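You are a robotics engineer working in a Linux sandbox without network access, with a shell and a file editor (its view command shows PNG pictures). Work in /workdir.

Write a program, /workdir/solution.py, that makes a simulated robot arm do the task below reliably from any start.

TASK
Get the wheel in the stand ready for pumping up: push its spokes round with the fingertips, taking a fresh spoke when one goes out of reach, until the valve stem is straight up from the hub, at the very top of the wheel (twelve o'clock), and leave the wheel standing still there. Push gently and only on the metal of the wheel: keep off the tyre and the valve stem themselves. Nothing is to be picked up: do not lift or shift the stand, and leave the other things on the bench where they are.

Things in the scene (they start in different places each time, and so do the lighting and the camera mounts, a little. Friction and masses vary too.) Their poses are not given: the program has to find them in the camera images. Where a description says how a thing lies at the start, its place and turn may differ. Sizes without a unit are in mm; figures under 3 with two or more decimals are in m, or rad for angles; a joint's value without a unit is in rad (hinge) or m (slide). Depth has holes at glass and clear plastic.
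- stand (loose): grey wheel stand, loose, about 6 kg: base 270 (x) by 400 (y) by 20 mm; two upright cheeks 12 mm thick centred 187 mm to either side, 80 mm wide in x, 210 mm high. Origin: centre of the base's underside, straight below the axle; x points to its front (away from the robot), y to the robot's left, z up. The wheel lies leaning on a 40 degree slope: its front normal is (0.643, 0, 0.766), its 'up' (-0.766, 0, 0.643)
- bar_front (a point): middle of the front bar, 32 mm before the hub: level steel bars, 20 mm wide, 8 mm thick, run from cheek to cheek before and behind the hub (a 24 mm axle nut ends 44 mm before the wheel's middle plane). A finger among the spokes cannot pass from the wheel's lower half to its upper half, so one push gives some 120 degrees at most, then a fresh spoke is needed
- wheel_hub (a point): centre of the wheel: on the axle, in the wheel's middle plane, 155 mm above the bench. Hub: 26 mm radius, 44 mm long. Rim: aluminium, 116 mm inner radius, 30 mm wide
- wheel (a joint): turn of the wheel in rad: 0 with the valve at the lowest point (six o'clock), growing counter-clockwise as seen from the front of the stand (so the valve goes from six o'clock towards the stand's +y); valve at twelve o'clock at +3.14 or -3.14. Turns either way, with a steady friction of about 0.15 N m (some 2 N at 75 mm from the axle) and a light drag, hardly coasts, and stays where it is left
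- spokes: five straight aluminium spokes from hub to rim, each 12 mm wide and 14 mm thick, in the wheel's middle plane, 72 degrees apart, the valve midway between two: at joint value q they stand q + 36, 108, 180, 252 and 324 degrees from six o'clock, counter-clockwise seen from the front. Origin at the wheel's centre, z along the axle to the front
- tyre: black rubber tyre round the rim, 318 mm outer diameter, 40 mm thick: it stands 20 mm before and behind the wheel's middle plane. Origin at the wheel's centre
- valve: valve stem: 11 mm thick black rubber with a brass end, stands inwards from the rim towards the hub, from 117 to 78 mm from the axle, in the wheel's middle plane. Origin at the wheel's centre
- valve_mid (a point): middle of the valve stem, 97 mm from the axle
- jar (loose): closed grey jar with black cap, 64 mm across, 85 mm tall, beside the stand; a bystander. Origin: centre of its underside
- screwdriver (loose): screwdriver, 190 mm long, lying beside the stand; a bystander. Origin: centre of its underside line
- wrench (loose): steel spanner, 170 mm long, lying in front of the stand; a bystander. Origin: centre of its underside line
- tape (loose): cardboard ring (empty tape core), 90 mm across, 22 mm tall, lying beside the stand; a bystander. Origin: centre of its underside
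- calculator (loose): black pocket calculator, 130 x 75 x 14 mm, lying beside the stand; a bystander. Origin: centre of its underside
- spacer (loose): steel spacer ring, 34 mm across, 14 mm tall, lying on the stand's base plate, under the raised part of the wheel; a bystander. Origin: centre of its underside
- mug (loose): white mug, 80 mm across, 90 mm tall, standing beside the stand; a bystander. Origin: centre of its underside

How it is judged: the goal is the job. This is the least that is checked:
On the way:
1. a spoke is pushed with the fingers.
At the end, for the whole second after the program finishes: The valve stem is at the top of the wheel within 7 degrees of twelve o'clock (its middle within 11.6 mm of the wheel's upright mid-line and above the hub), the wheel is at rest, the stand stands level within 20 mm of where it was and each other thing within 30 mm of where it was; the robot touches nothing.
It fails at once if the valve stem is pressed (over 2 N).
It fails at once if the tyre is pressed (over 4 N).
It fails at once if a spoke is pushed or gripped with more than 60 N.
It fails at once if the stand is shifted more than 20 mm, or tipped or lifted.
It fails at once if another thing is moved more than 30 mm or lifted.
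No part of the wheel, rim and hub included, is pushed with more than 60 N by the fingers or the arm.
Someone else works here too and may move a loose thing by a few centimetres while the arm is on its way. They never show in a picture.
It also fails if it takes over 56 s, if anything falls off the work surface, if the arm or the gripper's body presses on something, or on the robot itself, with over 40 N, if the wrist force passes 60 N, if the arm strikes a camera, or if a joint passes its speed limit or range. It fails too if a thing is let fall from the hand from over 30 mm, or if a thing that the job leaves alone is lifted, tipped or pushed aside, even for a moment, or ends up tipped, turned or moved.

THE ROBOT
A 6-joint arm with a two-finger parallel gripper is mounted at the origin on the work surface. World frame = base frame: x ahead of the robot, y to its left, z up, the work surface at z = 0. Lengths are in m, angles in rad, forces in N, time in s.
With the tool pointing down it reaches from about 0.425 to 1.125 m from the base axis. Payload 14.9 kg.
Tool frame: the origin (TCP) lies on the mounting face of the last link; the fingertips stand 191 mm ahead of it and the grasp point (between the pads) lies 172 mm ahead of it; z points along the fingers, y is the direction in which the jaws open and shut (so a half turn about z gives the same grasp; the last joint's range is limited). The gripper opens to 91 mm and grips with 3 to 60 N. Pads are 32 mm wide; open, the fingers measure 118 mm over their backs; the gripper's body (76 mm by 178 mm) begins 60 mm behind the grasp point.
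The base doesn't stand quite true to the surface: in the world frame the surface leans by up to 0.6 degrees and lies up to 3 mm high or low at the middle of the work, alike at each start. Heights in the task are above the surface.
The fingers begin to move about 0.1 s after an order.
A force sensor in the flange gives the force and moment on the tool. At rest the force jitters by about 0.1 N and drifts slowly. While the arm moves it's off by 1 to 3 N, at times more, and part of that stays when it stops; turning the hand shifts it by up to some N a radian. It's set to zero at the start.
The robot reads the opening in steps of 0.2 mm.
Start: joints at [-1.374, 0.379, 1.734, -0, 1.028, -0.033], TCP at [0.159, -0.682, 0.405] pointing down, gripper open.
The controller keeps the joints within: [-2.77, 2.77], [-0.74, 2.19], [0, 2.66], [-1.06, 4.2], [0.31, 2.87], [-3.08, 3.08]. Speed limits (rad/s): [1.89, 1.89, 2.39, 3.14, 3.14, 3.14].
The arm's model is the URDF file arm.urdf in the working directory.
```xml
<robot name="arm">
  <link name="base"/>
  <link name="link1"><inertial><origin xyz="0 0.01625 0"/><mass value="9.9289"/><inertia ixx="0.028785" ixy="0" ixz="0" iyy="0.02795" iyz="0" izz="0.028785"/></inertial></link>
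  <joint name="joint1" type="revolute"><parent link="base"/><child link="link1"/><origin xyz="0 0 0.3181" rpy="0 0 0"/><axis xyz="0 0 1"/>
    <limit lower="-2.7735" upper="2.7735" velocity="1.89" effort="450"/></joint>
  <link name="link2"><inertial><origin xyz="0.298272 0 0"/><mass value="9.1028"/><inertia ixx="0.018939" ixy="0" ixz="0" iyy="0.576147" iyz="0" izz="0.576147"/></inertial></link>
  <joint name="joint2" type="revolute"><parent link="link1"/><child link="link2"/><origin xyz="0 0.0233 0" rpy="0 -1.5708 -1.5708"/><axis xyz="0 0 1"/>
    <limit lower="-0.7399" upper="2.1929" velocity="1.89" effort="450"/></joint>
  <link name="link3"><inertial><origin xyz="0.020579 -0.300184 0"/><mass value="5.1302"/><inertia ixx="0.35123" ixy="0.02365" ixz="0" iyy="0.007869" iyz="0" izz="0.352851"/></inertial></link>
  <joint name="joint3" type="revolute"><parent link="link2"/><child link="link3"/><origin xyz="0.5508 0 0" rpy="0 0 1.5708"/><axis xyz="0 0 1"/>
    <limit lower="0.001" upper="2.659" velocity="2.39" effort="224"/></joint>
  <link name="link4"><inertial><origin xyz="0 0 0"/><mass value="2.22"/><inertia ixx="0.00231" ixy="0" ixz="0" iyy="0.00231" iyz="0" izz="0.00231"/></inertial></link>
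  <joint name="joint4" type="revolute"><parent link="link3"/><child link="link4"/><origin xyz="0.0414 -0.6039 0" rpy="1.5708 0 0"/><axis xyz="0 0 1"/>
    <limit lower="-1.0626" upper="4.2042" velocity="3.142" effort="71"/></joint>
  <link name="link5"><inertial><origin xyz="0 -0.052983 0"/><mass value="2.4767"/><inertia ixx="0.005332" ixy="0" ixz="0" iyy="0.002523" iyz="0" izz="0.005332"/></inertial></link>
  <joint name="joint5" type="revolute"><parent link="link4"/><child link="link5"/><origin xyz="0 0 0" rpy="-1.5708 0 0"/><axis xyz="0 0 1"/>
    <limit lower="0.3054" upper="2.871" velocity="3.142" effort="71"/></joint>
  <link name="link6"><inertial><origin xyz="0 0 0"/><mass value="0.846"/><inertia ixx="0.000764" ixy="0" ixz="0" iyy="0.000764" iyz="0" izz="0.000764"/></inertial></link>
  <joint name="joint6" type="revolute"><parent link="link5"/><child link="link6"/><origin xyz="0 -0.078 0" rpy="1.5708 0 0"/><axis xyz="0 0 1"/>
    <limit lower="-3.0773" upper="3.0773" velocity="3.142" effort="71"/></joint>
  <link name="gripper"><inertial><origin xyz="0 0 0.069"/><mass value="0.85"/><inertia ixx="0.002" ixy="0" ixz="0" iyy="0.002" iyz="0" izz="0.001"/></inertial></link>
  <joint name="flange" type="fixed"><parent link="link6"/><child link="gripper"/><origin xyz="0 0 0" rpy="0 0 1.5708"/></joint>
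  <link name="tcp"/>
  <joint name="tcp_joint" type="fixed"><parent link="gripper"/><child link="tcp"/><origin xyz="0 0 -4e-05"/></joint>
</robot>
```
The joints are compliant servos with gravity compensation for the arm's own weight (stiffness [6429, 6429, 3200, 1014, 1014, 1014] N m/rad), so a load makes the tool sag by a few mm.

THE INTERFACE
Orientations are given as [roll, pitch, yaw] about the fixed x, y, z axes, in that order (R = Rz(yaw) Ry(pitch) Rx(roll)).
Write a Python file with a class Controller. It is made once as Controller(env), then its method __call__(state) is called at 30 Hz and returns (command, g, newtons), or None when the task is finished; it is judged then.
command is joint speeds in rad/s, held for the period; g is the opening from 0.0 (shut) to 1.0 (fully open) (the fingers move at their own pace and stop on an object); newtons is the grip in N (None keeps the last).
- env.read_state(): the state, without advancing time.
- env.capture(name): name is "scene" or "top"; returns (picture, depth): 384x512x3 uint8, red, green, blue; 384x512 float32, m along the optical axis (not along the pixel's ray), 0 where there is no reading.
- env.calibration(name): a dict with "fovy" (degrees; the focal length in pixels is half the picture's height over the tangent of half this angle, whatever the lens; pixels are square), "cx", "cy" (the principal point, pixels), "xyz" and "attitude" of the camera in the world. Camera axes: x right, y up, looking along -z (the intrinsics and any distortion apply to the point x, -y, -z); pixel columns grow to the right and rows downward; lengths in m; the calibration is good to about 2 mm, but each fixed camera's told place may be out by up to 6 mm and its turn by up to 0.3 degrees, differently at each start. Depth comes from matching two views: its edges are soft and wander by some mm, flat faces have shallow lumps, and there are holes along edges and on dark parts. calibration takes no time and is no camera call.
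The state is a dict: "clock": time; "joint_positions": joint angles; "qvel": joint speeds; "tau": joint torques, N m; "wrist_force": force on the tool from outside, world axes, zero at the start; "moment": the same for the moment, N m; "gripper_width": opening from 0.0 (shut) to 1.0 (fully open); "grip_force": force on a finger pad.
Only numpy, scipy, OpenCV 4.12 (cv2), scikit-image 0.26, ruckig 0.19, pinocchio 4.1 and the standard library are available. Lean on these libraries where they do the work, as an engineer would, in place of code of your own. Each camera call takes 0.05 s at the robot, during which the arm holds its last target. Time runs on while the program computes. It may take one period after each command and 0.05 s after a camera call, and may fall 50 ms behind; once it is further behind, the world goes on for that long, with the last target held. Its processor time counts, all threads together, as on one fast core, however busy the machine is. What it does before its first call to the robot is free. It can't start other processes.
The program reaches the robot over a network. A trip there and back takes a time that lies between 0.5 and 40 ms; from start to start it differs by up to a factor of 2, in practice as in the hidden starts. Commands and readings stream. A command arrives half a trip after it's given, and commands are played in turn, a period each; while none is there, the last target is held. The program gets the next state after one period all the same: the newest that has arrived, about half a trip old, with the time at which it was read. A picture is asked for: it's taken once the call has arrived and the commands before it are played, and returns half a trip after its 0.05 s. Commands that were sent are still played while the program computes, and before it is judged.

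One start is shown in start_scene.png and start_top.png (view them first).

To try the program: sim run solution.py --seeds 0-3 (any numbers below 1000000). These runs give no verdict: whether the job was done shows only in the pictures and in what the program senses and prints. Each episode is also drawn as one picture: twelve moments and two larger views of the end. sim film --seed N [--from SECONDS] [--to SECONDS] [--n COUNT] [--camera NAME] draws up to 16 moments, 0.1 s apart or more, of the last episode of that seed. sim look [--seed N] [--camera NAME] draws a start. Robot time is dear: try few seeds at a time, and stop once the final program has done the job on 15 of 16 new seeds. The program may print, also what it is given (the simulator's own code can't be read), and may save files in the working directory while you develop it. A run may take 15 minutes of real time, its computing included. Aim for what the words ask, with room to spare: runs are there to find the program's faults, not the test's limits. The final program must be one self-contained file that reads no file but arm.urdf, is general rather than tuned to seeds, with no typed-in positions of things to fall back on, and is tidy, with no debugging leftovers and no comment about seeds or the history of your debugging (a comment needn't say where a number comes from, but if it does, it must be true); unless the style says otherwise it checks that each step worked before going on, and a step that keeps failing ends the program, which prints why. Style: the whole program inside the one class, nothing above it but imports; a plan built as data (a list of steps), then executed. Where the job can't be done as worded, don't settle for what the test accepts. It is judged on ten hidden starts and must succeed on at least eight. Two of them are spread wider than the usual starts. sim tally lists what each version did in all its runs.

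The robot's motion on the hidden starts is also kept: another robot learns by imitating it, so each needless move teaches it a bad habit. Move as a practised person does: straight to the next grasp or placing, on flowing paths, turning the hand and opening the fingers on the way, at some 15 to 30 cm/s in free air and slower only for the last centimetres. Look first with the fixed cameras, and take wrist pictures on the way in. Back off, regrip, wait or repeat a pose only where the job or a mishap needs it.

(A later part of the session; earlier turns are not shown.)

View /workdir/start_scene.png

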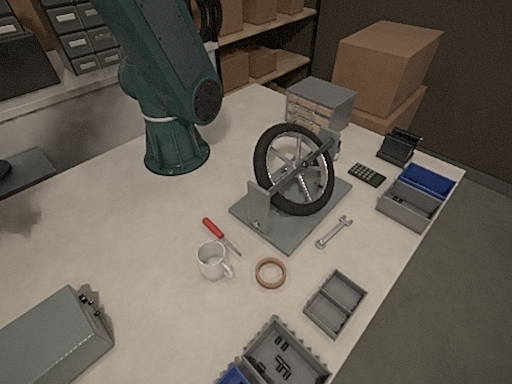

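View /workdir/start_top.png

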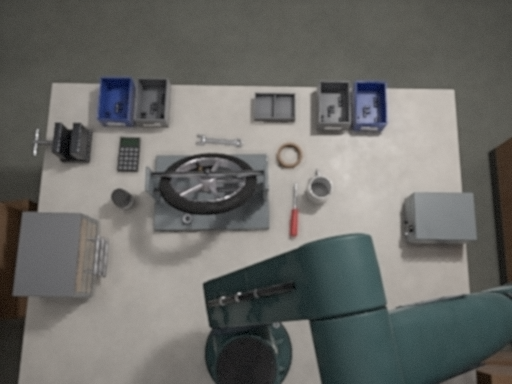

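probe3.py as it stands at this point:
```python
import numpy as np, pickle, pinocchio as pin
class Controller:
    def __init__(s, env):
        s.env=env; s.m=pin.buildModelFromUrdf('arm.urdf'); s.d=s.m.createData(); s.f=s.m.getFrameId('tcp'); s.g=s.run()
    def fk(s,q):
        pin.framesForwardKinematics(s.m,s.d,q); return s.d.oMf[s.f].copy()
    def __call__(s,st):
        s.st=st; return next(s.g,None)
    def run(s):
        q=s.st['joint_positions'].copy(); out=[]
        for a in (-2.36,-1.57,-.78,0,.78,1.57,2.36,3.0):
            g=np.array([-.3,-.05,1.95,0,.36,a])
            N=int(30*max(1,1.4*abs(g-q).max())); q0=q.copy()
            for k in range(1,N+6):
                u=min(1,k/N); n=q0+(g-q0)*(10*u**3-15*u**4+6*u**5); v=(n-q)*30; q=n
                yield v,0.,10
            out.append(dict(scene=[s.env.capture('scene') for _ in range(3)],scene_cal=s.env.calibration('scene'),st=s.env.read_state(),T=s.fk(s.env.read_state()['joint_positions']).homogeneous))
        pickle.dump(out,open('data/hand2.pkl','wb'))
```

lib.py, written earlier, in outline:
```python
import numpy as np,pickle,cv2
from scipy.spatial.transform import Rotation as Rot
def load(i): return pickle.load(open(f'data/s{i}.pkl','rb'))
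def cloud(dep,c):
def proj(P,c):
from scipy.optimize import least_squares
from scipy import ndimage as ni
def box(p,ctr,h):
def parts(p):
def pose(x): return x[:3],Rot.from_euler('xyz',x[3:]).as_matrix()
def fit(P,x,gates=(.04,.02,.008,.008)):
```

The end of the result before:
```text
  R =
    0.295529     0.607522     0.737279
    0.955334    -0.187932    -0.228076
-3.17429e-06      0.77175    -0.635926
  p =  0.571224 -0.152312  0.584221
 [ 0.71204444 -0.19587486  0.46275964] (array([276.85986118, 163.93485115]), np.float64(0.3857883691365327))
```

```bash
cd /workdir; sim run probe3.py --seeds 1; cat > v6.py <<'E'
from lib import *
from scipy.spatial import cKDTree
import pinocchio as pin
np.set_printoptions(precision=2,suppress=True,linewidth=150)
out=pickle.load(open('data/hand2.pkl','rb'))
def pts(d):
    dep=np.median([x[1] for x in d['scene']],0); ok=(dep>0)&(ni.maximum_filter(dep,3)-ni.minimum_filter(dep,3)<.012)
    return cloud(dep,d['scene_cal'])[ok]
def offset(out):
    C=[]
    for d in out:
        p=(pts(d)-d['T'][:3,3])@d['T'][:3,:3]
        p=p[(abs(p[:,0])<.07)&(abs(p[:,1])<.11)&(p[:,2]>.003)&(p[:,2]<.205)]
        t=cKDTree(p); nb=p[t.query(p,20)[1]]; nb=nb-nb.mean(1,keepdims=True); N=np.linalg.svd(nb)[2][:,2]
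        C.append((p,t,N,d['T'][:3,:3]))
    o=np.zeros(3)
    for it in range(25):
        A=[];b=[]
        for i,(p,t,N,R) in enumerate(C):
            for j,(p2,t2,N2,R2) in enumerate(C):
                if i==j: continue
                x=p2[::5]-o@R2+o@R; dd,k=t.query(x); m=(dd<(.006 if it<12 else .002))&(abs((N[k]*N2[::5]).sum(1))>.9)
                A.append(N[k[m]]@(R-R2).T); b.append(((x-p[k])*N[k]).sum(1)[m])
        A=np.vstack(A); o-=np.linalg.lstsq(A,np.concatenate(b),rcond=.05)[0]
    return o,C
o,C=offset(out); print(o*1e3)
o0,_=offset(pickle.load(open('data/hand.pkl','rb'))[0]); print(o0*1e3)
m=pin.buildModelFromUrdf('arm.urdf');D=m.createData()
for oo,ou in((o,out[:2]),(o0,pickle.load(open('data/hand.pkl','rb'))[0][:4])):
  for d in ou:
    pin.forwardKinematics(m,D,d['st']['joint_positions']); T=D.oMi[4].homogeneous
    p=(pts(d)-oo-T[:3,3])@T[:3,:3]
    c=p[(abs(p[:,1])<.03)&(np.hypot(p[:,0],p[:,2])<.055)&(p[:,0]<-.015)]
    r=least_squares(lambda x:np.hypot(c[:,0]-x[0],c[:,2]-x[1])-x[2],[0,0,.042],loss='cauchy',f_scale=.001)
    k=(abs(p[:,0])<.03)&(p[:,2]<-.052)&(p[:,2]>-.08)
    k2=(abs(p[:,0]+.045)<.012)&(p[:,2]<-.01)&(p[:,2]>-.08)&(abs(abs(p[:,1])-.051)<.003)
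    print(r.x*1e3,r.fun.std()*1e3,np.median(p[k&(p[:,1]<-.04),1])*1e3,np.median(p[k&(p[:,1]>.03)&(p[:,1]<.06),1])*1e3,np.polyfit(p[k2,2],p[k2,0],1)*1e3)
r=[cv2.resize(d['scene'][0][0][0:250,110:360,::-1],None,fx=2,fy=2,interpolation=cv2.INTER_CUBIC) for d in out]
a=np.zeros((900,2000,3),np.uint8)
al=[]
for j,(p,_,_,R) in enumerate(C):
    col=[(0,0,255),(0,255,0),(255,100,0),(0,255,255),(255,0,255),(255,255,0),(255,255,255),(128,128,255)][j]
    al.append(p-o@R)
    for x,y,z in (p-o@R)*4000:
        cv2.circle(a,(int(300+x),int(50+z)),0,col,-1);cv2.circle(a,(int(1000+y),int(50+z)),0,col,-1)
        if z>660: cv2.circle(a,(int(1720+x*3),int(450+y*3)),1,col,-1)
al=np.vstack(al)*1e3
for z in range(100,200,5):
    k=al[(al[:,2]>z)&(al[:,2]<z+5)]
    if len(k): print(z,len(k),np.percentile(k[:,0],[3,97]),np.percentile(k[:,1],[3,97]))
for c,h in((300,38),(1000,89)): cv2.rectangle(a,(c-h*4,50),(c+h*4,50+112*4),(128,128,128))
for c,h in((300,16),(1000,13.5)): cv2.rectangle(a,(int(c-h*4),50+448),(int(c+h*4),50+191*4),(128,128,128))
cv2.imwrite('a.png',np.vstack([np.hstack(r[:4]),np.hstack(r[4:]),a]))
E
python3 v6.py
```

View /workdir/a.png

```text
seed 1: ran (14.72 s, 0.06 s of it while the program computed)
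  peaks (forces smoothed over 0.04 s; joint_speed as a share of its limit): {'wrist_N': 1.08, 'joint_speed': 0.44}
seed 1 drawn, picture: /workdir/pics/film_8_1.png
1 run
[-0.81  0.25 -1.02]
[-4.5  -3.25  3.78]
numpy/_core/fromnumeric.py:3860: RuntimeWarning: Mean of empty slice.
  return _methods._mean(a, axis=axis, dtype=dtype,
numpy/_core/_methods.py:144: RuntimeWarning: invalid value encountered in scalar divide
  ret = ret.dtype.type(ret / rcount)
Traceback (most recent call last):
  File "/workdir/v6.py", line 37, in <module>
    print(r.x*1e3,r.fun.std()*1e3,np.median(p[k&(p[:,1]<-.04),1])*1e3,np.median(p[k&(p[:,1]>.03)&(p[:,1]<.06),1])*1e3,np.polyfit(p[k2,2],p[k2,0],1)*1e3)
                                                                                                                      ~~~~~~~~~~^^^^^^^^^^^^^^^^^^^
TypeError: expected non-empty vector for x
```

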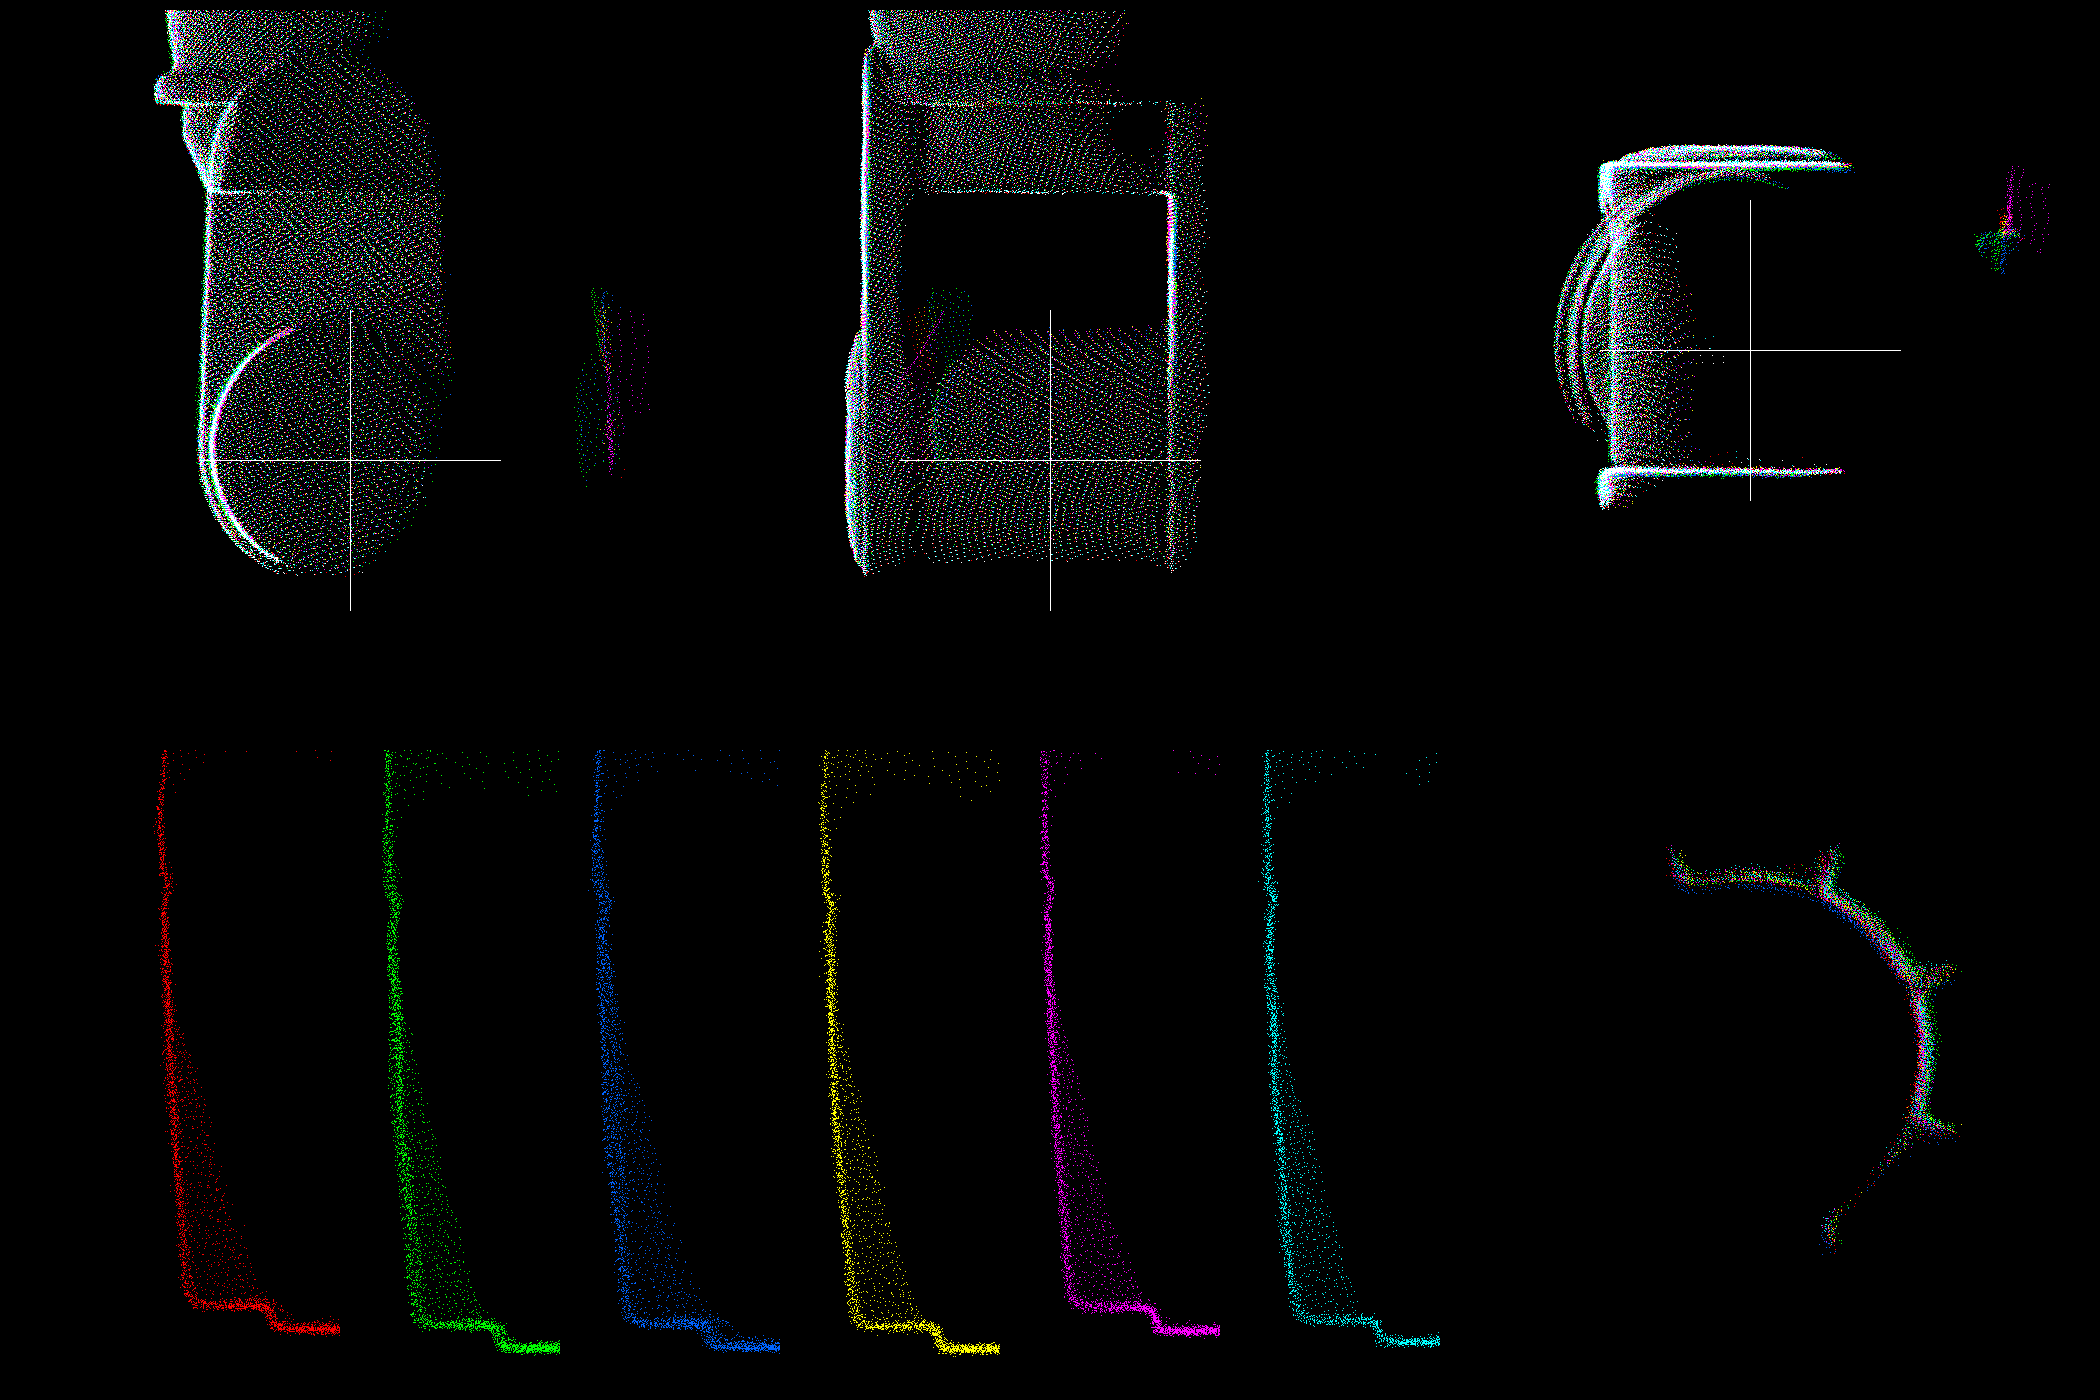

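```bash
cd /workdir; sed -i 's/for oo,ou in((o,out\[:2\]),(o0,\(.*\))):$/for oo,ou in[(o0,\1)]:/' v6.py; sed -i "s/cv2.imwrite('a.png',\(.*\))$/cv2.imwrite('b.png',cv2.resize(\1,None,fx=.75,fy=.75,interpolation=cv2.INTER_AREA))/" v6.py; python3 v6.py
```

View /workdir/b.png

```text
[-0.81  0.25 -1.02]
[-4.5  -3.25  3.78]
[-3.12  1.38 42.48] 0.3631878028791705 -57.755548787995856 44.6557273963808 [-33.6  -49.39]
[-4.09  1.74 42.46] 0.38316746492380455 -57.34623598231204 44.51711831772197 [-37.59 -50.26]
[-4.52  1.65 41.63] 0.42094063801635473 -57.928624946789355 44.754593960667606 [-39.61 -49.88]
[-2.77  1.34 42.6 ] 0.3870725827005116 -57.51938949262173 44.233202398623405 [-38.15 -49.36]
100 3542 [-38.4  38.4] [-81.52  81.56]
105 2981 [-38.55  38.45] [-81.55  81.61]
110 2745 [-36.97  36.94] [-81.5   81.53]
115 1094 [-20.78  20.84] [-25.37  25.45]
120 662 [-17.98  18.15] [-15.69  15.78]
125 611 [-17.84  17.8 ] [-14.94  15.06]
130 591 [-17.9   17.79] [-14.65  14.63]
135 586 [-17.67  17.91] [-14.18  14.21]
140 593 [-17.74  17.86] [-13.63  13.85]
145 595 [-17.8   17.81] [-13.35  13.27]
150 572 [-17.86  17.82] [-13.04  13.02]
155 584 [-17.78  17.8 ] [-12.55  12.56]
160 556 [-17.75  17.73] [-12.16  12.19]
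165 530 [-17.66  17.68] [-11.82  11.78]
170 525 [-17.85  17.61] [-11.37  11.28]
175 501 [-17.55  17.56] [-10.89  10.91]
180 504 [-17.6   17.56] [-10.56  10.38]
185 496 [-17.65  17.5 ] [-10.03   9.96]
190 54 [-17.23  17.25] [-8.83  8.49]
```

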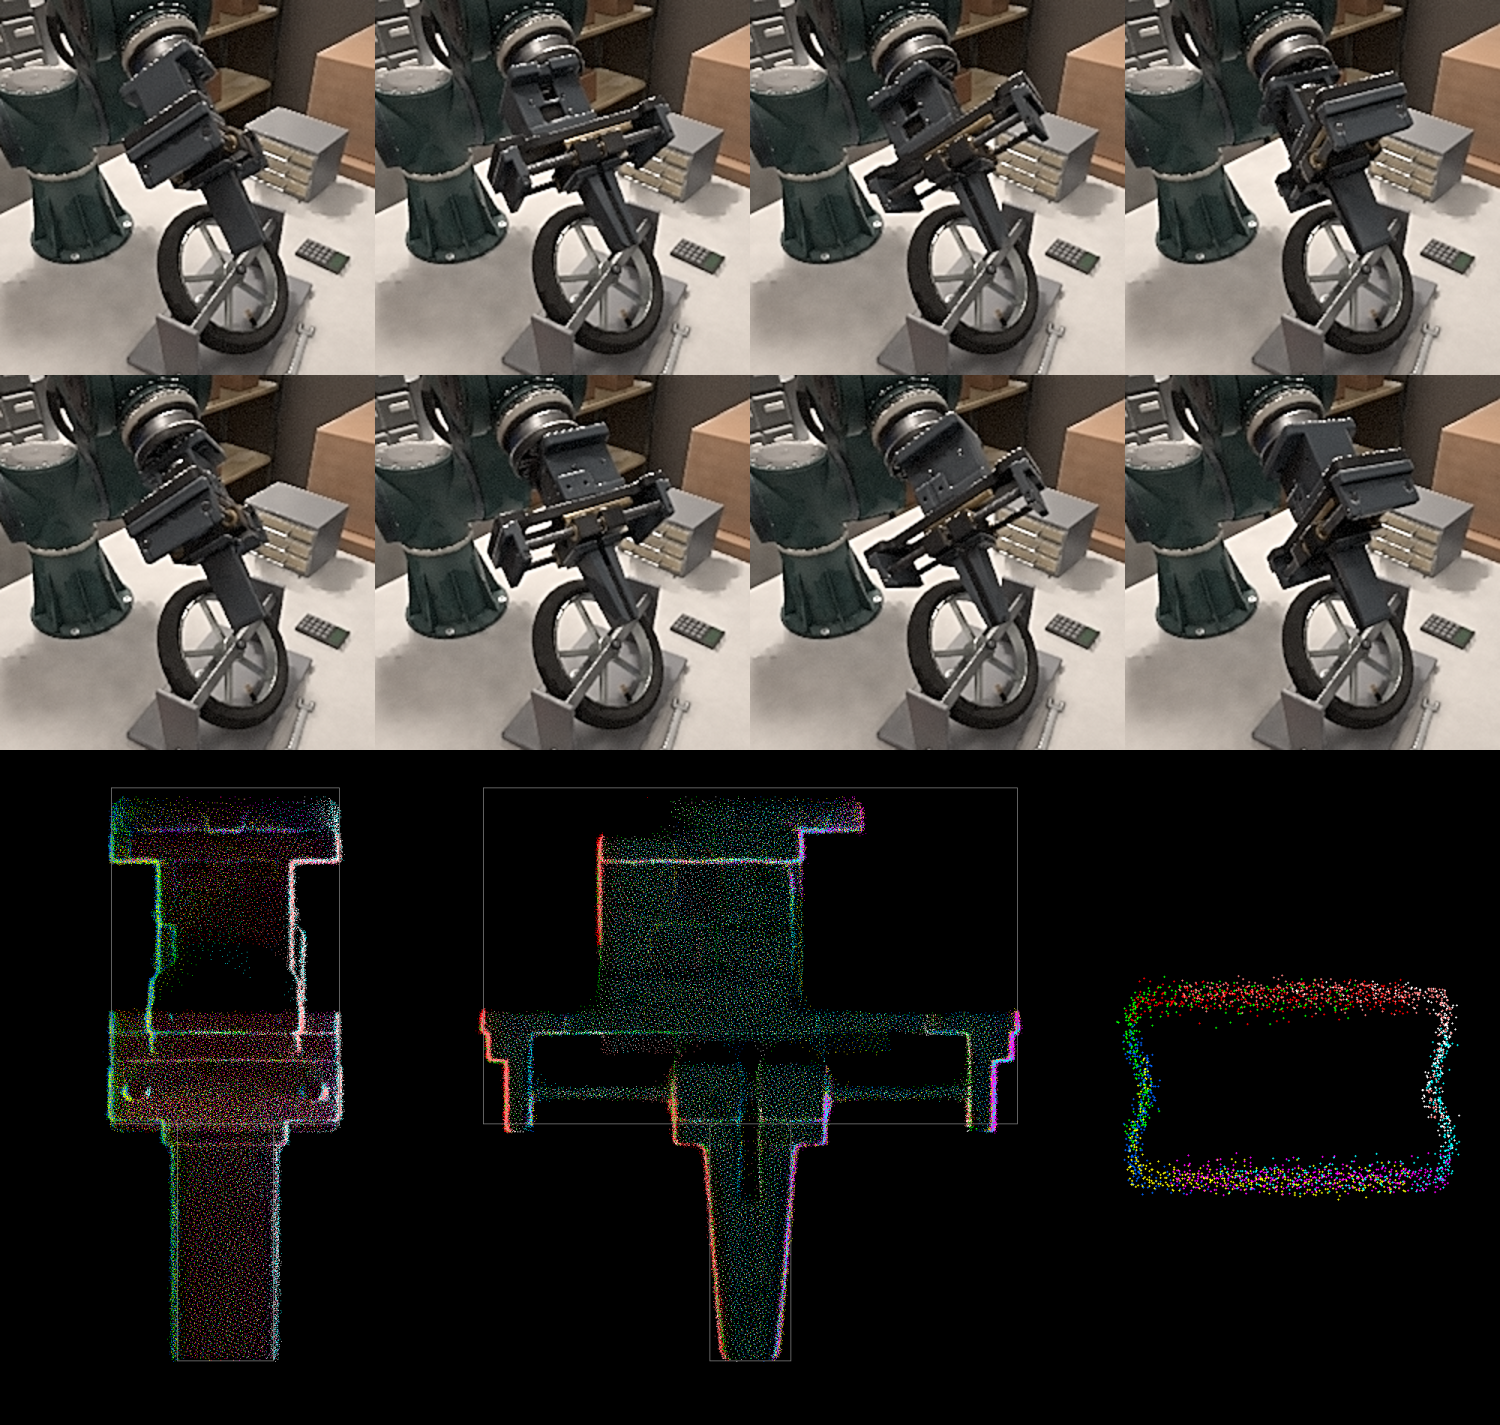

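```bash
cd /workdir; cat > solution.py <<'E'
import cv2
import numpy as np
import pinocchio as pin
from scipy import ndimage
from scipy.optimize import least_squares
from scipy.spatial.transform import Rotation


class Controller:
    """Turns the wheel by its spokes, with shut fingers, until the valve is at the top.

    The wheel frame is fixed to the stand: origin at the hub, x towards six o'clock, y along
    the bars, z along the axle to the front. Angles in it are counted as the wheel's joint is.
    """

    PERIOD = 1 / 30
    ATTEMPTS = 4
    LAST_START = 44.0               # no new plan is begun after this time

    # The wheel and its stand.
    HUB_IN_STAND = pin.SE3(Rotation.from_euler("y", 40, degrees=True).as_matrix(),
                           np.array([0.0, 0.0, 0.155]))
    PITCH = 2 * np.pi / 5
    SPOKE_HALF_WIDTH = 0.006
    CELL = 0.01                     # grid and height bands of the search for the stand
    BANDS = (0.06, 0.11, 0.16, 0.21, 0.27)

    # The robot.
    TIP = np.array([0.0, 0.0, 0.191])
    FINGER_HALF = np.array([0.0105, 0.0170])    # shut fingers, along the wheel frame's x and y
    TOOL_IN_WHEEL = np.array([[0.0, 1.0, 0.0], [1.0, 0.0, 0.0], [0.0, 0.0, -1.0]])
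    DRUM_RADIUS = 0.0425                        # drum round the axis of joint 5
    FORK_FACES = np.array([-0.0576, 0.0446])    # faces of the wrist's fork that the camera sees
    GRIP = 10.0

    # A stroke. Heights are those of the fingertips before the wheel's middle plane.
    RADIUS = 0.080
    SWEEP = np.radians(66)          # either side of the upright: keeps 9 mm from the bar
    RUN_UP = np.radians(8)          # the fingers go in this far behind their spoke
    PUSH_HEIGHT = -0.010
    OVER_SPOKES = 0.032
    OVER_BAR = 0.060
    STAND_OFF = 0.090               # still clear if the stand has been moved meanwhile
    TOLERANCE = np.radians(3.5)

    # Fingertip speeds, and the changes of wrist force that stop a move.
    TRAVEL, HOP, PUSH, TOUCH = 0.29, 0.17, 0.10, 0.045
    TRAVEL_GUARD, WORK_GUARD = 25.0, 13.0

    def __init__(self, env):
        cv2.setNumThreads(1)
        self.env = env
        self.model = pin.buildModelFromUrdf("arm.urdf")
        self.data = self.model.createData()
        self.tcp = self.model.getFrameId("tcp")
        self.templates = [(yaw, self.stand_template(yaw))
                          for yaw in np.radians(np.arange(-60, 61, 7.5))]
        self.state = None
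        self.target = None          # commanded joint angles
        self.seen = None            # wheel frame, where the scene camera places it
        self.bias = np.zeros(3)     # by how much that camera misplaces things
        self.angle = None           # turn of the wheel
        self.in_view = False        # whether the last look showed the spokes
        self.at_wheel = False
        self.commands = self.run()

    def __call__(self, state):
        self.state = state
        return next(self.commands, None)

    # ------------------------------------------------------------------ plan

    def run(self):
        """Build a plan and carry it out; after a failed step, get clear and plan afresh."""
        self.target = np.array(self.state["joint_positions"])
        fault = None
        for _ in range(self.ATTEMPTS):
            if self.state["clock"] > self.LAST_START:
                break
            fault = self.survey()
            if not fault:
                fault = yield from self.execute(self.make_plan())
            if not fault:
                print(f"Done: the valve is {np.degrees(self.error()):+.1f} degrees from the top.")
                return
            print(f"Step failed: {fault}.")
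            if self.at_wheel:
                yield from self.follow(self.way_out(), self.TRAVEL_GUARD)
        print(f"Giving up: {fault}.")

    def execute(self, plan):
        """Run the steps in turn. Each returns None, or what went wrong."""
        for step, arguments in plan:
            fault = yield from step(**arguments)
            if fault:
                return f"{step.__name__}: {fault}"
        return None

    def make_plan(self):
        """The list of (step, arguments) that brings the valve to the top."""
        if abs(self.error()) <= self.TOLERANCE:
            return []
        options = [strokes for sense in (1, -1) for strokes in self.stroke_sequences(
            self.angle, sense, (-sense * self.error()) % (2 * np.pi), 3)]
        strokes = min(options, key=self.effort)
        plan = [] if self.at_wheel else [(self.approach, {"stroke": strokes[0]})]
        plan += [(self.push, {"stroke": stroke}) for stroke in strokes]
        return plan + [(self.withdraw, {})]

    def stroke_sequences(self, angle, sense, turn, most):
        """Every way to make a turn in `most` strokes or fewer, each as long as the bar allows."""
        if turn < 1e-6:
            yield []
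            return
        if most == 0:
            return
        for gap in range(1, 5):     # gap 0 holds the valve and is never entered
            spoke = sense * (gap + 0.5) * self.PITCH
            entry = self.contact_angle(angle + spoke, sense) - sense * self.RUN_UP
            along = self.wrap(sense * entry, np.pi)
            if abs(along) > self.SWEEP:
                continue
            turns = np.linspace(0, min(turn, 2 * self.SWEEP), 133)[1:]
            swept = sense * (self.contact_angle(angle + spoke + sense * turns, sense) - entry)
            turns = turns[along + swept <= self.SWEEP]
            if len(turns):
                goal = angle + sense * turns[-1]
                for rest in self.stroke_sequences(goal, sense, turn - turns[-1], most - 1):
                    yield [{"spoke": spoke, "sense": sense, "goal": goal}] + rest

    def effort(self, strokes):
        """Rough duration, with a surcharge for stopping where the arm hides the wheel."""
        total, angle = 0.0, self.angle
        place = self.tip_in_wheel() if self.at_wheel else None
        for stroke in strokes:
            entry, _, end = self.stroke_angles(stroke, angle)
            if place is not None:
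                total += np.linalg.norm((self.on_circle(entry, 0) - place)[:2]) / self.HOP
            place, angle = self.on_circle(end, 0), stroke["goal"]
            total += 1.5 + abs(end - entry) * self.RADIUS / self.PUSH
            if place[1] * self.far_side() < 0:
                total += 0.3 if stroke is strokes[-1] else 1.0
        return total

    def contact_angle(self, spoke, sense):
        """Angle of the fingers on their circle when they touch a spoke from behind."""
        reach = self.FINGER_HALF @ np.abs([np.sin(spoke), np.cos(spoke)])
        return spoke - sense * np.arcsin((reach + self.SPOKE_HALF_WIDTH) / self.RADIUS)

    def stroke_angles(self, stroke, angle):
        """Where the fingers go in, meet the spoke and stop, if the wheel stands at `angle`."""
        touch = self.contact_angle(angle + stroke["spoke"], stroke["sense"])
        end = self.contact_angle(stroke["goal"] + stroke["spoke"], stroke["sense"])
        return touch - stroke["sense"] * self.RUN_UP, touch, end

    # ----------------------------------------------------------------- steps

    def approach(self, stroke):
        """Swing to the front of the first gap, shutting the fingers, and look again there."""
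        entry = self.stroke_angles(stroke, self.angle)[0]
        via = self.solve(self.on_circle(entry, self.STAND_OFF) + [-0.05, 0.0, 0.14], self.target)
        end = self.solve(self.on_circle(entry, self.STAND_OFF), self.target)
        if via is None or end is None:
            return "the wheel is out of reach"
        u = np.linspace(0, 1, 40)[1:, None]
        curve = (1 - u) ** 2 * self.target + 2 * u * (1 - u) * via + u ** 2 * end
        fault = yield from self.move(curve, self.TRAVEL, self.TRAVEL_GUARD, blend=0.6)
        if fault:
            return fault
        self.at_wheel = True
        view = self.capture("scene")
        return self.calibrate(view) or self.track(view)

    def push(self, stroke):
        """Dip in behind a spoke, push it round, and check that the wheel has followed."""
        entry, touch, end = self.stroke_angles(stroke, self.angle)
        path = self.way_in(entry)
        for angle in np.linspace(entry, end, 40)[1:]:
            gently = stroke["sense"] * (angle - touch) < 0.06 or abs(end - angle) < 0.10
            path.append((self.on_circle(angle, self.PUSH_HEIGHT),
                         self.TOUCH if gently else self.PUSH))
        fault = yield from self.follow(path, self.WORK_GUARD)
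        if fault:
            self.in_view = False
            return fault
        self.angle = stroke["goal"]
        fault = self.track(self.capture("scene"))
        if not fault and abs(self.angle - stroke["goal"]) > 1.5 * self.TOLERANCE:
            return "the wheel did not follow the fingers"
        return fault

    def withdraw(self):
        """Take the fingers out of the wheel and check where the valve has ended up."""
        for _ in range(2):
            fault = yield from self.follow(self.way_out(), self.WORK_GUARD)
            fault = fault or self.track(self.capture("scene"))
            if fault:
                return fault
            if self.in_view:
                return "the valve is off the top" if abs(self.error()) > self.TOLERANCE else None
        return "the spokes cannot be seen"

    # ----------------------------------------------------------------- paths

    def lift(self, height):
        """Waypoints (place, speed) that ease off the spoke and rise along the axle."""
        tip = self.tip_in_wheel()
        if tip[2] > 0:
            return [(np.r_[tip[:2], max(height, tip[2])], self.HOP)]
        angle = np.arctan2(tip[1], tip[0])
        angle -= 0.5 * self.RUN_UP * np.sign(self.wrap(angle - self.angle, self.PITCH))
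        return [(self.on_circle(angle, tip[2] + 0.004), self.PUSH),
                (self.on_circle(angle, height), self.HOP)]

    def way_in(self, entry):
        """Waypoints over the spokes, and over the bar if need be, and down into a gap."""
        tip = self.tip_in_wheel()
        low_hop = tip[2] < 0 < tip[0] * np.cos(entry)
        height = self.OVER_SPOKES if low_hop else self.OVER_BAR
        return self.lift(height) + [(self.on_circle(entry, height), self.HOP),
                                    (self.on_circle(entry, 0.02), self.HOP),
                                    (self.on_circle(entry, self.PUSH_HEIGHT), 0.7 * self.PUSH)]

    def way_out(self):
        """Waypoints out of the wheel, and to one side if the arm is hiding it."""
        path = self.lift(self.OVER_BAR)
        if not self.in_view:
            aside = [path[-1][0][0], self.far_side() * self.RADIUS, self.STAND_OFF]
            path.append((np.array(aside), self.HOP))
        return path

    def follow(self, path, guard):
        """Take the fingertips through waypoints given in the wheel frame."""
        joints = [self.target]
        for place, _ in path:
            joints.append(self.solve(place, joints[-1]))
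            if joints[-1] is None:
                return "the path is out of reach"
        speeds = np.array([speed for _, speed in path])
        return (yield from self.move(joints[1:], speeds, guard, blend=0.33))

    def move(self, joints, speeds, guard, blend):
        """Stream a joint path, its corners and ends rounded over `blend` seconds."""
        joints = np.vstack([self.target, joints])
        tips = [self.tool(q).act(self.TIP) for q in joints]
        spans = np.maximum(np.linalg.norm(np.diff(tips, axis=0), axis=1) / speeds,
                           2 * np.abs(np.diff(joints, axis=0) / self.model.velocityLimit).max(1))
        times = np.r_[0, np.cumsum(spans + 1e-9)]
        half = round(blend / self.PERIOD / 2)
        ticks = np.arange(1 - half, np.ceil(times[-1] / self.PERIOD) + half + 1) * self.PERIOD
        track = np.column_stack([np.interp(ticks, times, column) for column in joints.T])
        window = np.hanning(2 * half + 3)
        track = ndimage.convolve1d(track, window / window.sum(), axis=0, mode="nearest")
        rest, load = np.array(self.state["wrist_force"]), np.zeros(3)
        for q in track:
            load += 0.5 * (self.state["wrist_force"] - rest - load)
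            if np.linalg.norm(load) > guard:
                return "the hand met an obstacle"
            speed, self.target = (q - self.target) / self.PERIOD, q
            yield speed, 0.0, self.GRIP
        if np.abs(self.state["joint_positions"] - self.target).max() > 0.02:
            return "the arm did not arrive"
        return "the fingers are not shut" if self.state["gripper_width"] > 0.03 else None

    # -------------------------------------------------------------- geometry

    @staticmethod
    def wrap(angle, period=2 * np.pi):
        return (angle + period / 2) % period - period / 2

    def error(self):
        return self.wrap(self.angle - np.pi)

    def on_circle(self, angle, height):
        return np.array([self.RADIUS * np.cos(angle), self.RADIUS * np.sin(angle), height])

    @staticmethod
    def local(frame, points):
        return (points - frame.translation) @ frame.rotation

    def wheel(self):
        """The wheel frame in the robot's own coordinates."""
        return pin.SE3(self.seen.rotation, self.seen.translation - self.bias)

    def far_side(self):
        """Sign of the wheel frame's y on the side away from the scene camera."""
        return -np.sign(self.local(self.seen, self.env.calibration("scene")["xyz"])[1])

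    def tool(self, q):
        pin.framesForwardKinematics(self.model, self.data, q)
        return self.data.oMf[self.tcp].copy()

    def tip_in_wheel(self):
        return self.local(self.wheel(), self.tool(self.target).act(self.TIP))

    def solve(self, place, q):
        """Joints that put the fingertips at a place in the wheel frame, or None."""
        goal = self.wheel() * pin.SE3(self.TOOL_IN_WHEEL, place - self.TOOL_IN_WHEEL @ self.TIP)
        for _ in range(60):
            tool = self.tool(q)
            miss = np.r_[goal.translation - tool.translation,
                         pin.log3(goal.rotation @ tool.rotation.T)]
            if np.linalg.norm(miss) < 1e-5:
                return q
            jacobian = pin.computeFrameJacobian(self.model, self.data, q, self.tcp,
                                                pin.LOCAL_WORLD_ALIGNED)
            step = np.linalg.solve(jacobian.T @ jacobian + 1e-5 * np.eye(6), jacobian.T @ miss)
            q = np.clip(q + step * min(1.0, 0.3 / np.abs(step).max()),
                        self.model.lowerPositionLimit + 0.03, self.model.upperPositionLimit - 0.03)
        return None

    @staticmethod
    def box_distance(*overhangs):
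        """Signed distance to a box, from how far a point lies beyond each pair of faces."""
        overhangs = np.array(overhangs)
        return np.sqrt((np.maximum(overhangs, 0) ** 2).sum(0)) + np.minimum(overhangs.max(0), 0)

    def stand_distance(self, points):
        """Signed distance from wheel-frame points to the parts that look alike at any turn."""
        u, v, w = np.abs(points).T
        x, y, z = np.abs(self.local(self.HUB_IN_STAND.inverse(), points)).T
        r = np.sqrt(u * u + v * v)
        tyre = np.sqrt((r - 0.139) ** 2 + w * w) - 0.020
        rim = self.box_distance(abs(r - 0.121) - 0.005, w - 0.015)
        hub = self.box_distance(r - 0.026, w - 0.022)
        bars = self.box_distance(u - 0.010, v - 0.181, abs(w - 0.032) - 0.004)
        cheeks = self.box_distance(x - 0.040, abs(y - 0.187) - 0.006, z - 0.210)
        base = self.box_distance(x - 0.135, y - 0.200, z - 0.020)
        return np.min([tyre, rim, hub, bars, cheeks, base], axis=0)

    # ------------------------------------------------------------ perception

    def capture(self, name, frames=1):
        """The pixels with a depth reading, as world points with their colours."""
        camera = self.env.calibration(name)
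        turn = Rotation.from_euler("xyz", camera["attitude"]).as_matrix()
        points, colours = [], []
        for _ in range(frames):
            picture, depth = self.env.capture(name)
            focal = depth.shape[0] / 2 / np.tan(np.radians(camera["fovy"]) / 2)
            rows, columns = np.nonzero(depth > 0)
            rays = np.column_stack([(columns - camera["cx"]) / focal,
                                    (camera["cy"] - rows) / focal, -np.ones(len(rows))])
            points.append(rays * depth[rows, columns, None] @ turn.T + camera["xyz"])
            colours.append(picture[rows, columns])
        return {"points": np.vstack(points), "colours": np.vstack(colours), "eye": camera["xyz"]}

    def work_view(self, view):
        """The part of a view at the stand's height and within reach, less the hand."""
        points = view["points"]
        centre, span = ((0, 0), 1.1) if self.seen is None else (self.seen.translation, 0.3)
        keep = np.flatnonzero((points[:, 2] > -0.03) & (points[:, 2] < 0.28) & (
            (points[:, 0] - centre[0]) ** 2 + (points[:, 1] - centre[1]) ** 2 < span ** 2))
        x, y, z = np.abs(self.local(self.tool(self.target), points[keep] - self.bias)).T
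        hand = ((x < 0.025) & (y < 0.022) & (z < 0.2)) | ((x < 0.05) & (y < 0.1) & (z < 0.128))
        keep = keep[~hand]
        return {"points": points[keep], "colours": view["colours"][keep], "eye": view["eye"]}

    def survey(self):
        """Find the stand, the spokes and the valve, assuming nothing about the wheel's turn."""
        view = self.capture("scene", frames=2)
        fault = self.calibrate(view) if self.at_wheel else None
        view = self.work_view(view)
        fault = fault or self.locate_stand(view["points"])
        if fault:
            return fault
        face = self.wheel_face(view)
        phase = self.find_spokes(face)
        valve = None if phase is None else self.find_valve(face, phase)
        self.in_view = valve is not None
        if not self.in_view:
            return "the valve cannot be seen"
        self.angle = valve
        return None

    def track(self, view):
        """Bring the stand's pose up to date, and the wheel's turn if its spokes show."""
        view = self.work_view(view)
        fault = self.locate_stand(view["points"])
        phase = None if fault else self.find_spokes(self.wheel_face(view))
        self.in_view = phase is not None
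        if self.in_view:
            self.angle += self.wrap(phase - self.angle, self.PITCH)
        return fault

    def calibrate(self, view):
        """Measure the scene camera's error on the robot's wrist, whose place is known."""
        pin.forwardKinematics(self.model, self.data, self.target)
        wrist = self.data.oMi[self.model.getJointId("joint4")].copy()
        points = self.local(wrist, view["points"])
        x, y, z = points[np.abs(points).max(1) < 0.08].T
        drum = (np.abs(y) < 0.028) & (np.hypot(x, z) < 0.058) & (x < -0.005)
        fork = (np.abs(x) < 0.028) & (np.abs(y) > 0.028) & (z < -0.055)
        if drum.sum() < 100 or fork.sum() < 40:
            return "the wrist cannot be seen"
        fit = least_squares(lambda c: np.hypot(x[drum] - c[0], z[drum] - c[1]) - self.DRUM_RADIUS,
                            np.zeros(2), loss="soft_l1", f_scale=0.0005, x_scale=0.01)
        sideways = np.median(y[fork] - self.FORK_FACES[(y[fork] > 0).astype(int)])
        bias = wrist.rotation @ [fit.x[0], sideways, fit.x[1]]
        if np.linalg.norm(bias) > 0.02 or np.median(np.abs(fit.fun)) > 0.002:
            return "the wrist is not seen where it should be"
        self.bias = bias
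        return None

    def locate_stand(self, points):
        """Fit the stand where it was last seen; search for it if it is not there."""
        frame = None if self.seen is None else self.fit_stand(points, self.seen, (0.008,))
        if frame is None:
            frame = self.fit_stand(points, self.search_stand(points), (0.025, 0.008))
        if frame is None:
            return "the stand cannot be found"
        self.seen = frame
        return None

    def stand_template(self, yaw):
        """Plan view of the stand in each height band: positive on it, negative in its gaps."""
        cells = np.arange(-24, 25) * self.CELL
        x, y = (axis.ravel() for axis in np.meshgrid(cells, cells, indexing="ij"))
        frame = self.upright_frame(0.0, 0.0, yaw)
        layers = []
        for low, high in zip(self.BANDS, self.BANDS[1:]):
            gap = np.min([self.stand_distance(self.local(frame, np.c_[x, y, np.full_like(x, z)]))
                          for z in np.linspace(low, high, 6)], axis=0)
            layers.append(np.where(gap < self.CELL, 1.0, -1.0 * (np.hypot(x, y) < 0.2)))
        return np.stack(layers, -1).reshape(len(cells), len(cells), -1).astype(np.float32)

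    def upright_frame(self, x, y, yaw):
        return pin.SE3(pin.rpy.rpyToMatrix(0, 0, yaw), np.array([x, y, 0.0])) * self.HUB_IN_STAND

    def search_stand(self, points):
        """Rough wheel frame, from the best match of the templates to a plan view."""
        xs, ys = np.arange(0, 1.25, self.CELL), np.arange(-0.9, 0.9, self.CELL)
        counts = np.histogramdd(points[points[:, 2] > self.BANDS[0]], (xs, ys, self.BANDS))[0]
        filled = (counts > 0).astype(np.float32)
        matches = []
        for yaw, template in self.templates:
            _, score, _, (j, i) = cv2.minMaxLoc(cv2.matchTemplate(filled, template, cv2.TM_CCORR))
            middle = len(template) / 2 * self.CELL
            matches.append((score, xs[i] + middle, ys[j] + middle, yaw))
        return self.upright_frame(*max(matches)[1:])

    def fit_stand(self, points, frame, gates):
        """Refine the wheel frame on the points near the stand; None if it fits them badly."""
        def shift(p):
            return pin.SE3(pin.exp3(p[3:] / 0.15), p[:3])

        points = points[np.linalg.norm(points - frame.translation, axis=1) < 0.27]
        points = points[::len(points) // 6000 + 1]
        for gate in gates:
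            near = self.local(frame, points)
            near = near[(np.abs(self.stand_distance(near)) < gate) & (points[:, 2] > 0.01)]
            if len(near) < 300:
                return None
            fit = least_squares(lambda p: self.stand_distance(self.local(shift(p), near)),
                                np.zeros(6), loss="soft_l1", f_scale=gate / 4, x_scale=0.01,
                                ftol=1e-3, max_nfev=12)
            frame = frame * shift(fit.x)
        near = self.local(frame, points[points[:, 2] > 0.05])
        near = near[(np.hypot(near[:, 0], near[:, 1]) < 0.2) & (np.abs(near[:, 2]) < 0.05)]
        near = near[np.hypot(near[:, 0], near[:, 1]) > 0.11]
        matched = np.abs(self.stand_distance(near)) < 0.004
        return frame if matched.sum() > 150 and matched.mean() > 0.75 else None

    def wheel_face(self, view):
        """The sight lines through the inside of the rim, and whether each ends on the wheel."""
        points, eye = self.local(self.seen, view["points"]), self.local(self.seen, view["eye"])
        crossing = eye + (points - eye) * (eye[2] / (eye[2] - points[:, 2]))[:, None]
        radius = np.hypot(crossing[:, 0], crossing[:, 1])
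        keep = (radius > 0.045) & (radius < 0.104) & (points[:, 2] < 0.013)
        return {"radius": radius[keep], "angle": np.arctan2(crossing[keep, 1], crossing[keep, 0]),
                "solid": points[keep, 2] > -0.018, "colour": view["colours"][keep].astype(float)}

    def find_spokes(self, face):
        """The wheel's turn, but for a whole number of spokes; None if too little shows."""
        phases = np.linspace(0, self.PITCH, 180, endpoint=False)
        off = np.abs(self.wrap(face["angle"] - phases[:, None] - self.PITCH / 2, self.PITCH))
        cover = np.clip((0.011 - off * face["radius"]) / 0.008, 0, 1)
        scores = cover @ np.where(face["solid"], 1.0, -1.0)
        return phases[scores.argmax()] if scores.max() > 35 else None

    def valve_evidence(self, face, angle):
        """Above zero if a stem with a brass end shows at this angle, below if the gap is empty."""
        off = np.abs(self.wrap(face["angle"] - angle)) * face["radius"]
        stem = face["solid"][(off < 0.004) & (face["radius"] > 0.080)]
        end = face["colour"][(off < 0.007) & (np.abs(face["radius"] - 0.084) < 0.010)]
        brass = (end[:, 0] - end[:, 2]) / (end.sum(1) + 30) > 0.12
        return (2 * stem.sum() - len(stem)) / (len(stem) + 8) + min(brass.sum() / 10, 1.0)

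    def find_valve(self, face, phase):
        """The wheel's turn, from the gap that plainly holds the valve; None if none does."""
        angles = self.wrap(phase + self.PITCH * np.arange(5))
        evidence = np.array([self.valve_evidence(face, angle) for angle in angles])
        second, best = np.argsort(evidence)[-2:]
        return angles[best] if evidence[best] - evidence[second] > 0.4 else None
E
cat > off.py <<'E'
import sys,time,glob
from lib import *
from solution import *
np.set_printoptions(precision=2,suppress=True,linewidth=170)
class Env:
    def __init__(s,d): s.d=d; s.k=0
    def calibration(s,n): return s.d[n+'_cal']
    def capture(s,n): s.k+=1; return s.d[n][s.k%len(s.d[n])]
if __name__=='__main__':
  for i in range(6):
    d=load(i); c=Controller(Env(d)); c.target=d['state']['joint_positions']
    t=time.process_time(); f=c.survey(); t1=time.process_time(); p=c.make_plan(); t2=time.process_time()
    face=c.wheel_face(c.work_view(c.capture('scene',2)))
    print(i,f,c.seen.translation*1e3,np.degrees(pin.rpy.matrixToRpy(c.seen.rotation)),'%.1f'%np.degrees(c.angle),np.array([c.valve_evidence(face,c.angle+k*c.PITCH) for k in range(5)]),'%.3f %.3f'%(t1-t,t2-t1))
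    a=c.angle
    for s,k in p[1:-1]: print('    ',np.degrees(c.wrap(np.array(c.stroke_angles(k['stroke'],a)))),np.degrees(k['stroke']['goal']).round()); a=k['stroke']['goal']
    if i==0:
        for h in pickle.load(open('data/hand.pkl','rb'))[0]:
            c.env=Env(h); c.target=h['st']['joint_positions']; t=time.process_time(); v=c.capture('scene')
            print('  ',c.calibrate(v),c.track(v),c.bias*1e3,c.seen.translation*1e3,c.in_view,np.degrees(c.angle).round(1),round(time.process_time()-t,3))
E
OPENBLAS_NUM_THREADS=1 python3 off.py
```

```text
0 None [488.32 -64.98 162.45] [ 0.41 40.55 -0.03] 32.0 [ 0.58 -0.8  -0.78 -0.85 -0.8 ] 0.159 0.003
     [-29.23 -21.23  64.85] 115.0
     [-18.57 -10.57  56.6 ] 180.0
   None None [-1.51 -3.49  5.52] [488.48 -65.12 162.65] True 32.4 0.048
   None None [-0.83 -3.07  6.21] [488.46 -65.29 162.56] True 32.0 0.036
   None None [-0.72 -3.58  5.5 ] [488.37 -65.23 162.5 ] True 32.0 0.036
   None None [-1.8  -3.56  5.28] [488.19 -65.11 162.5 ] True 31.6 0.029
   None None [-1.89 -3.62  5.3 ] [488.17 -65.09 162.53] True 31.2 0.029
   None None [-1.62 -3.64  5.58] [488.32 -65.31 162.49] True 32.4 0.03
   None None [-1.75 -3.45  5.59] [488.22 -65.16 162.55] True 32.4 0.033
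1 None [533.73   5.54 154.62] [ 0.41 40.11 11.39] -19.2 [ 0.53 -0.69 -0.38 -0.82 -0.3 ] 0.125 0.002
     [-172.61  179.39  114.91] -79.0
     [ 55.73  47.73 -56.6 ] -180.0
2 None [493.1  -41.74 155.76] [ 0.64 40.31 -9.29] 10.4 [ 1.77 -0.12 -0.53 -0.85 -0.85] 0.130 0.003
     [-52.47 -44.47  65.33] 115.0
     [-18.22 -10.22  56.6 ] 180.0
3 None [ 532.45 -113.89  154.18] [ 0.15 40.09 10.15] -42.0 [ 0.85 -0.79 -0.79 -0.84 -0.86] 0.135 0.002
     [-123.06 -131.06  115.15] -151.0
     [55.93 47.93 16.71] -180.0
4 None [464.99  44.22 162.18] [ 0.37 40.3   5.36] -29.2 [ 0.68 -0.78 -0.43 -0.43 -0.82] 0.134 0.002
     [177.74 169.74 114.91] -79.0
     [ 55.73  47.73 -56.6 ] -180.0
5 None [440.79 -37.26 156.15] [ -0.15  40.38 -20.51] 11.6 [ 0.8  -0.46  0.   -0.83 -0.84] 0.131 0.002
     [-51.23 -43.23  65.57] 116.0
     [-18.04 -10.04  56.6 ] 180.0
```

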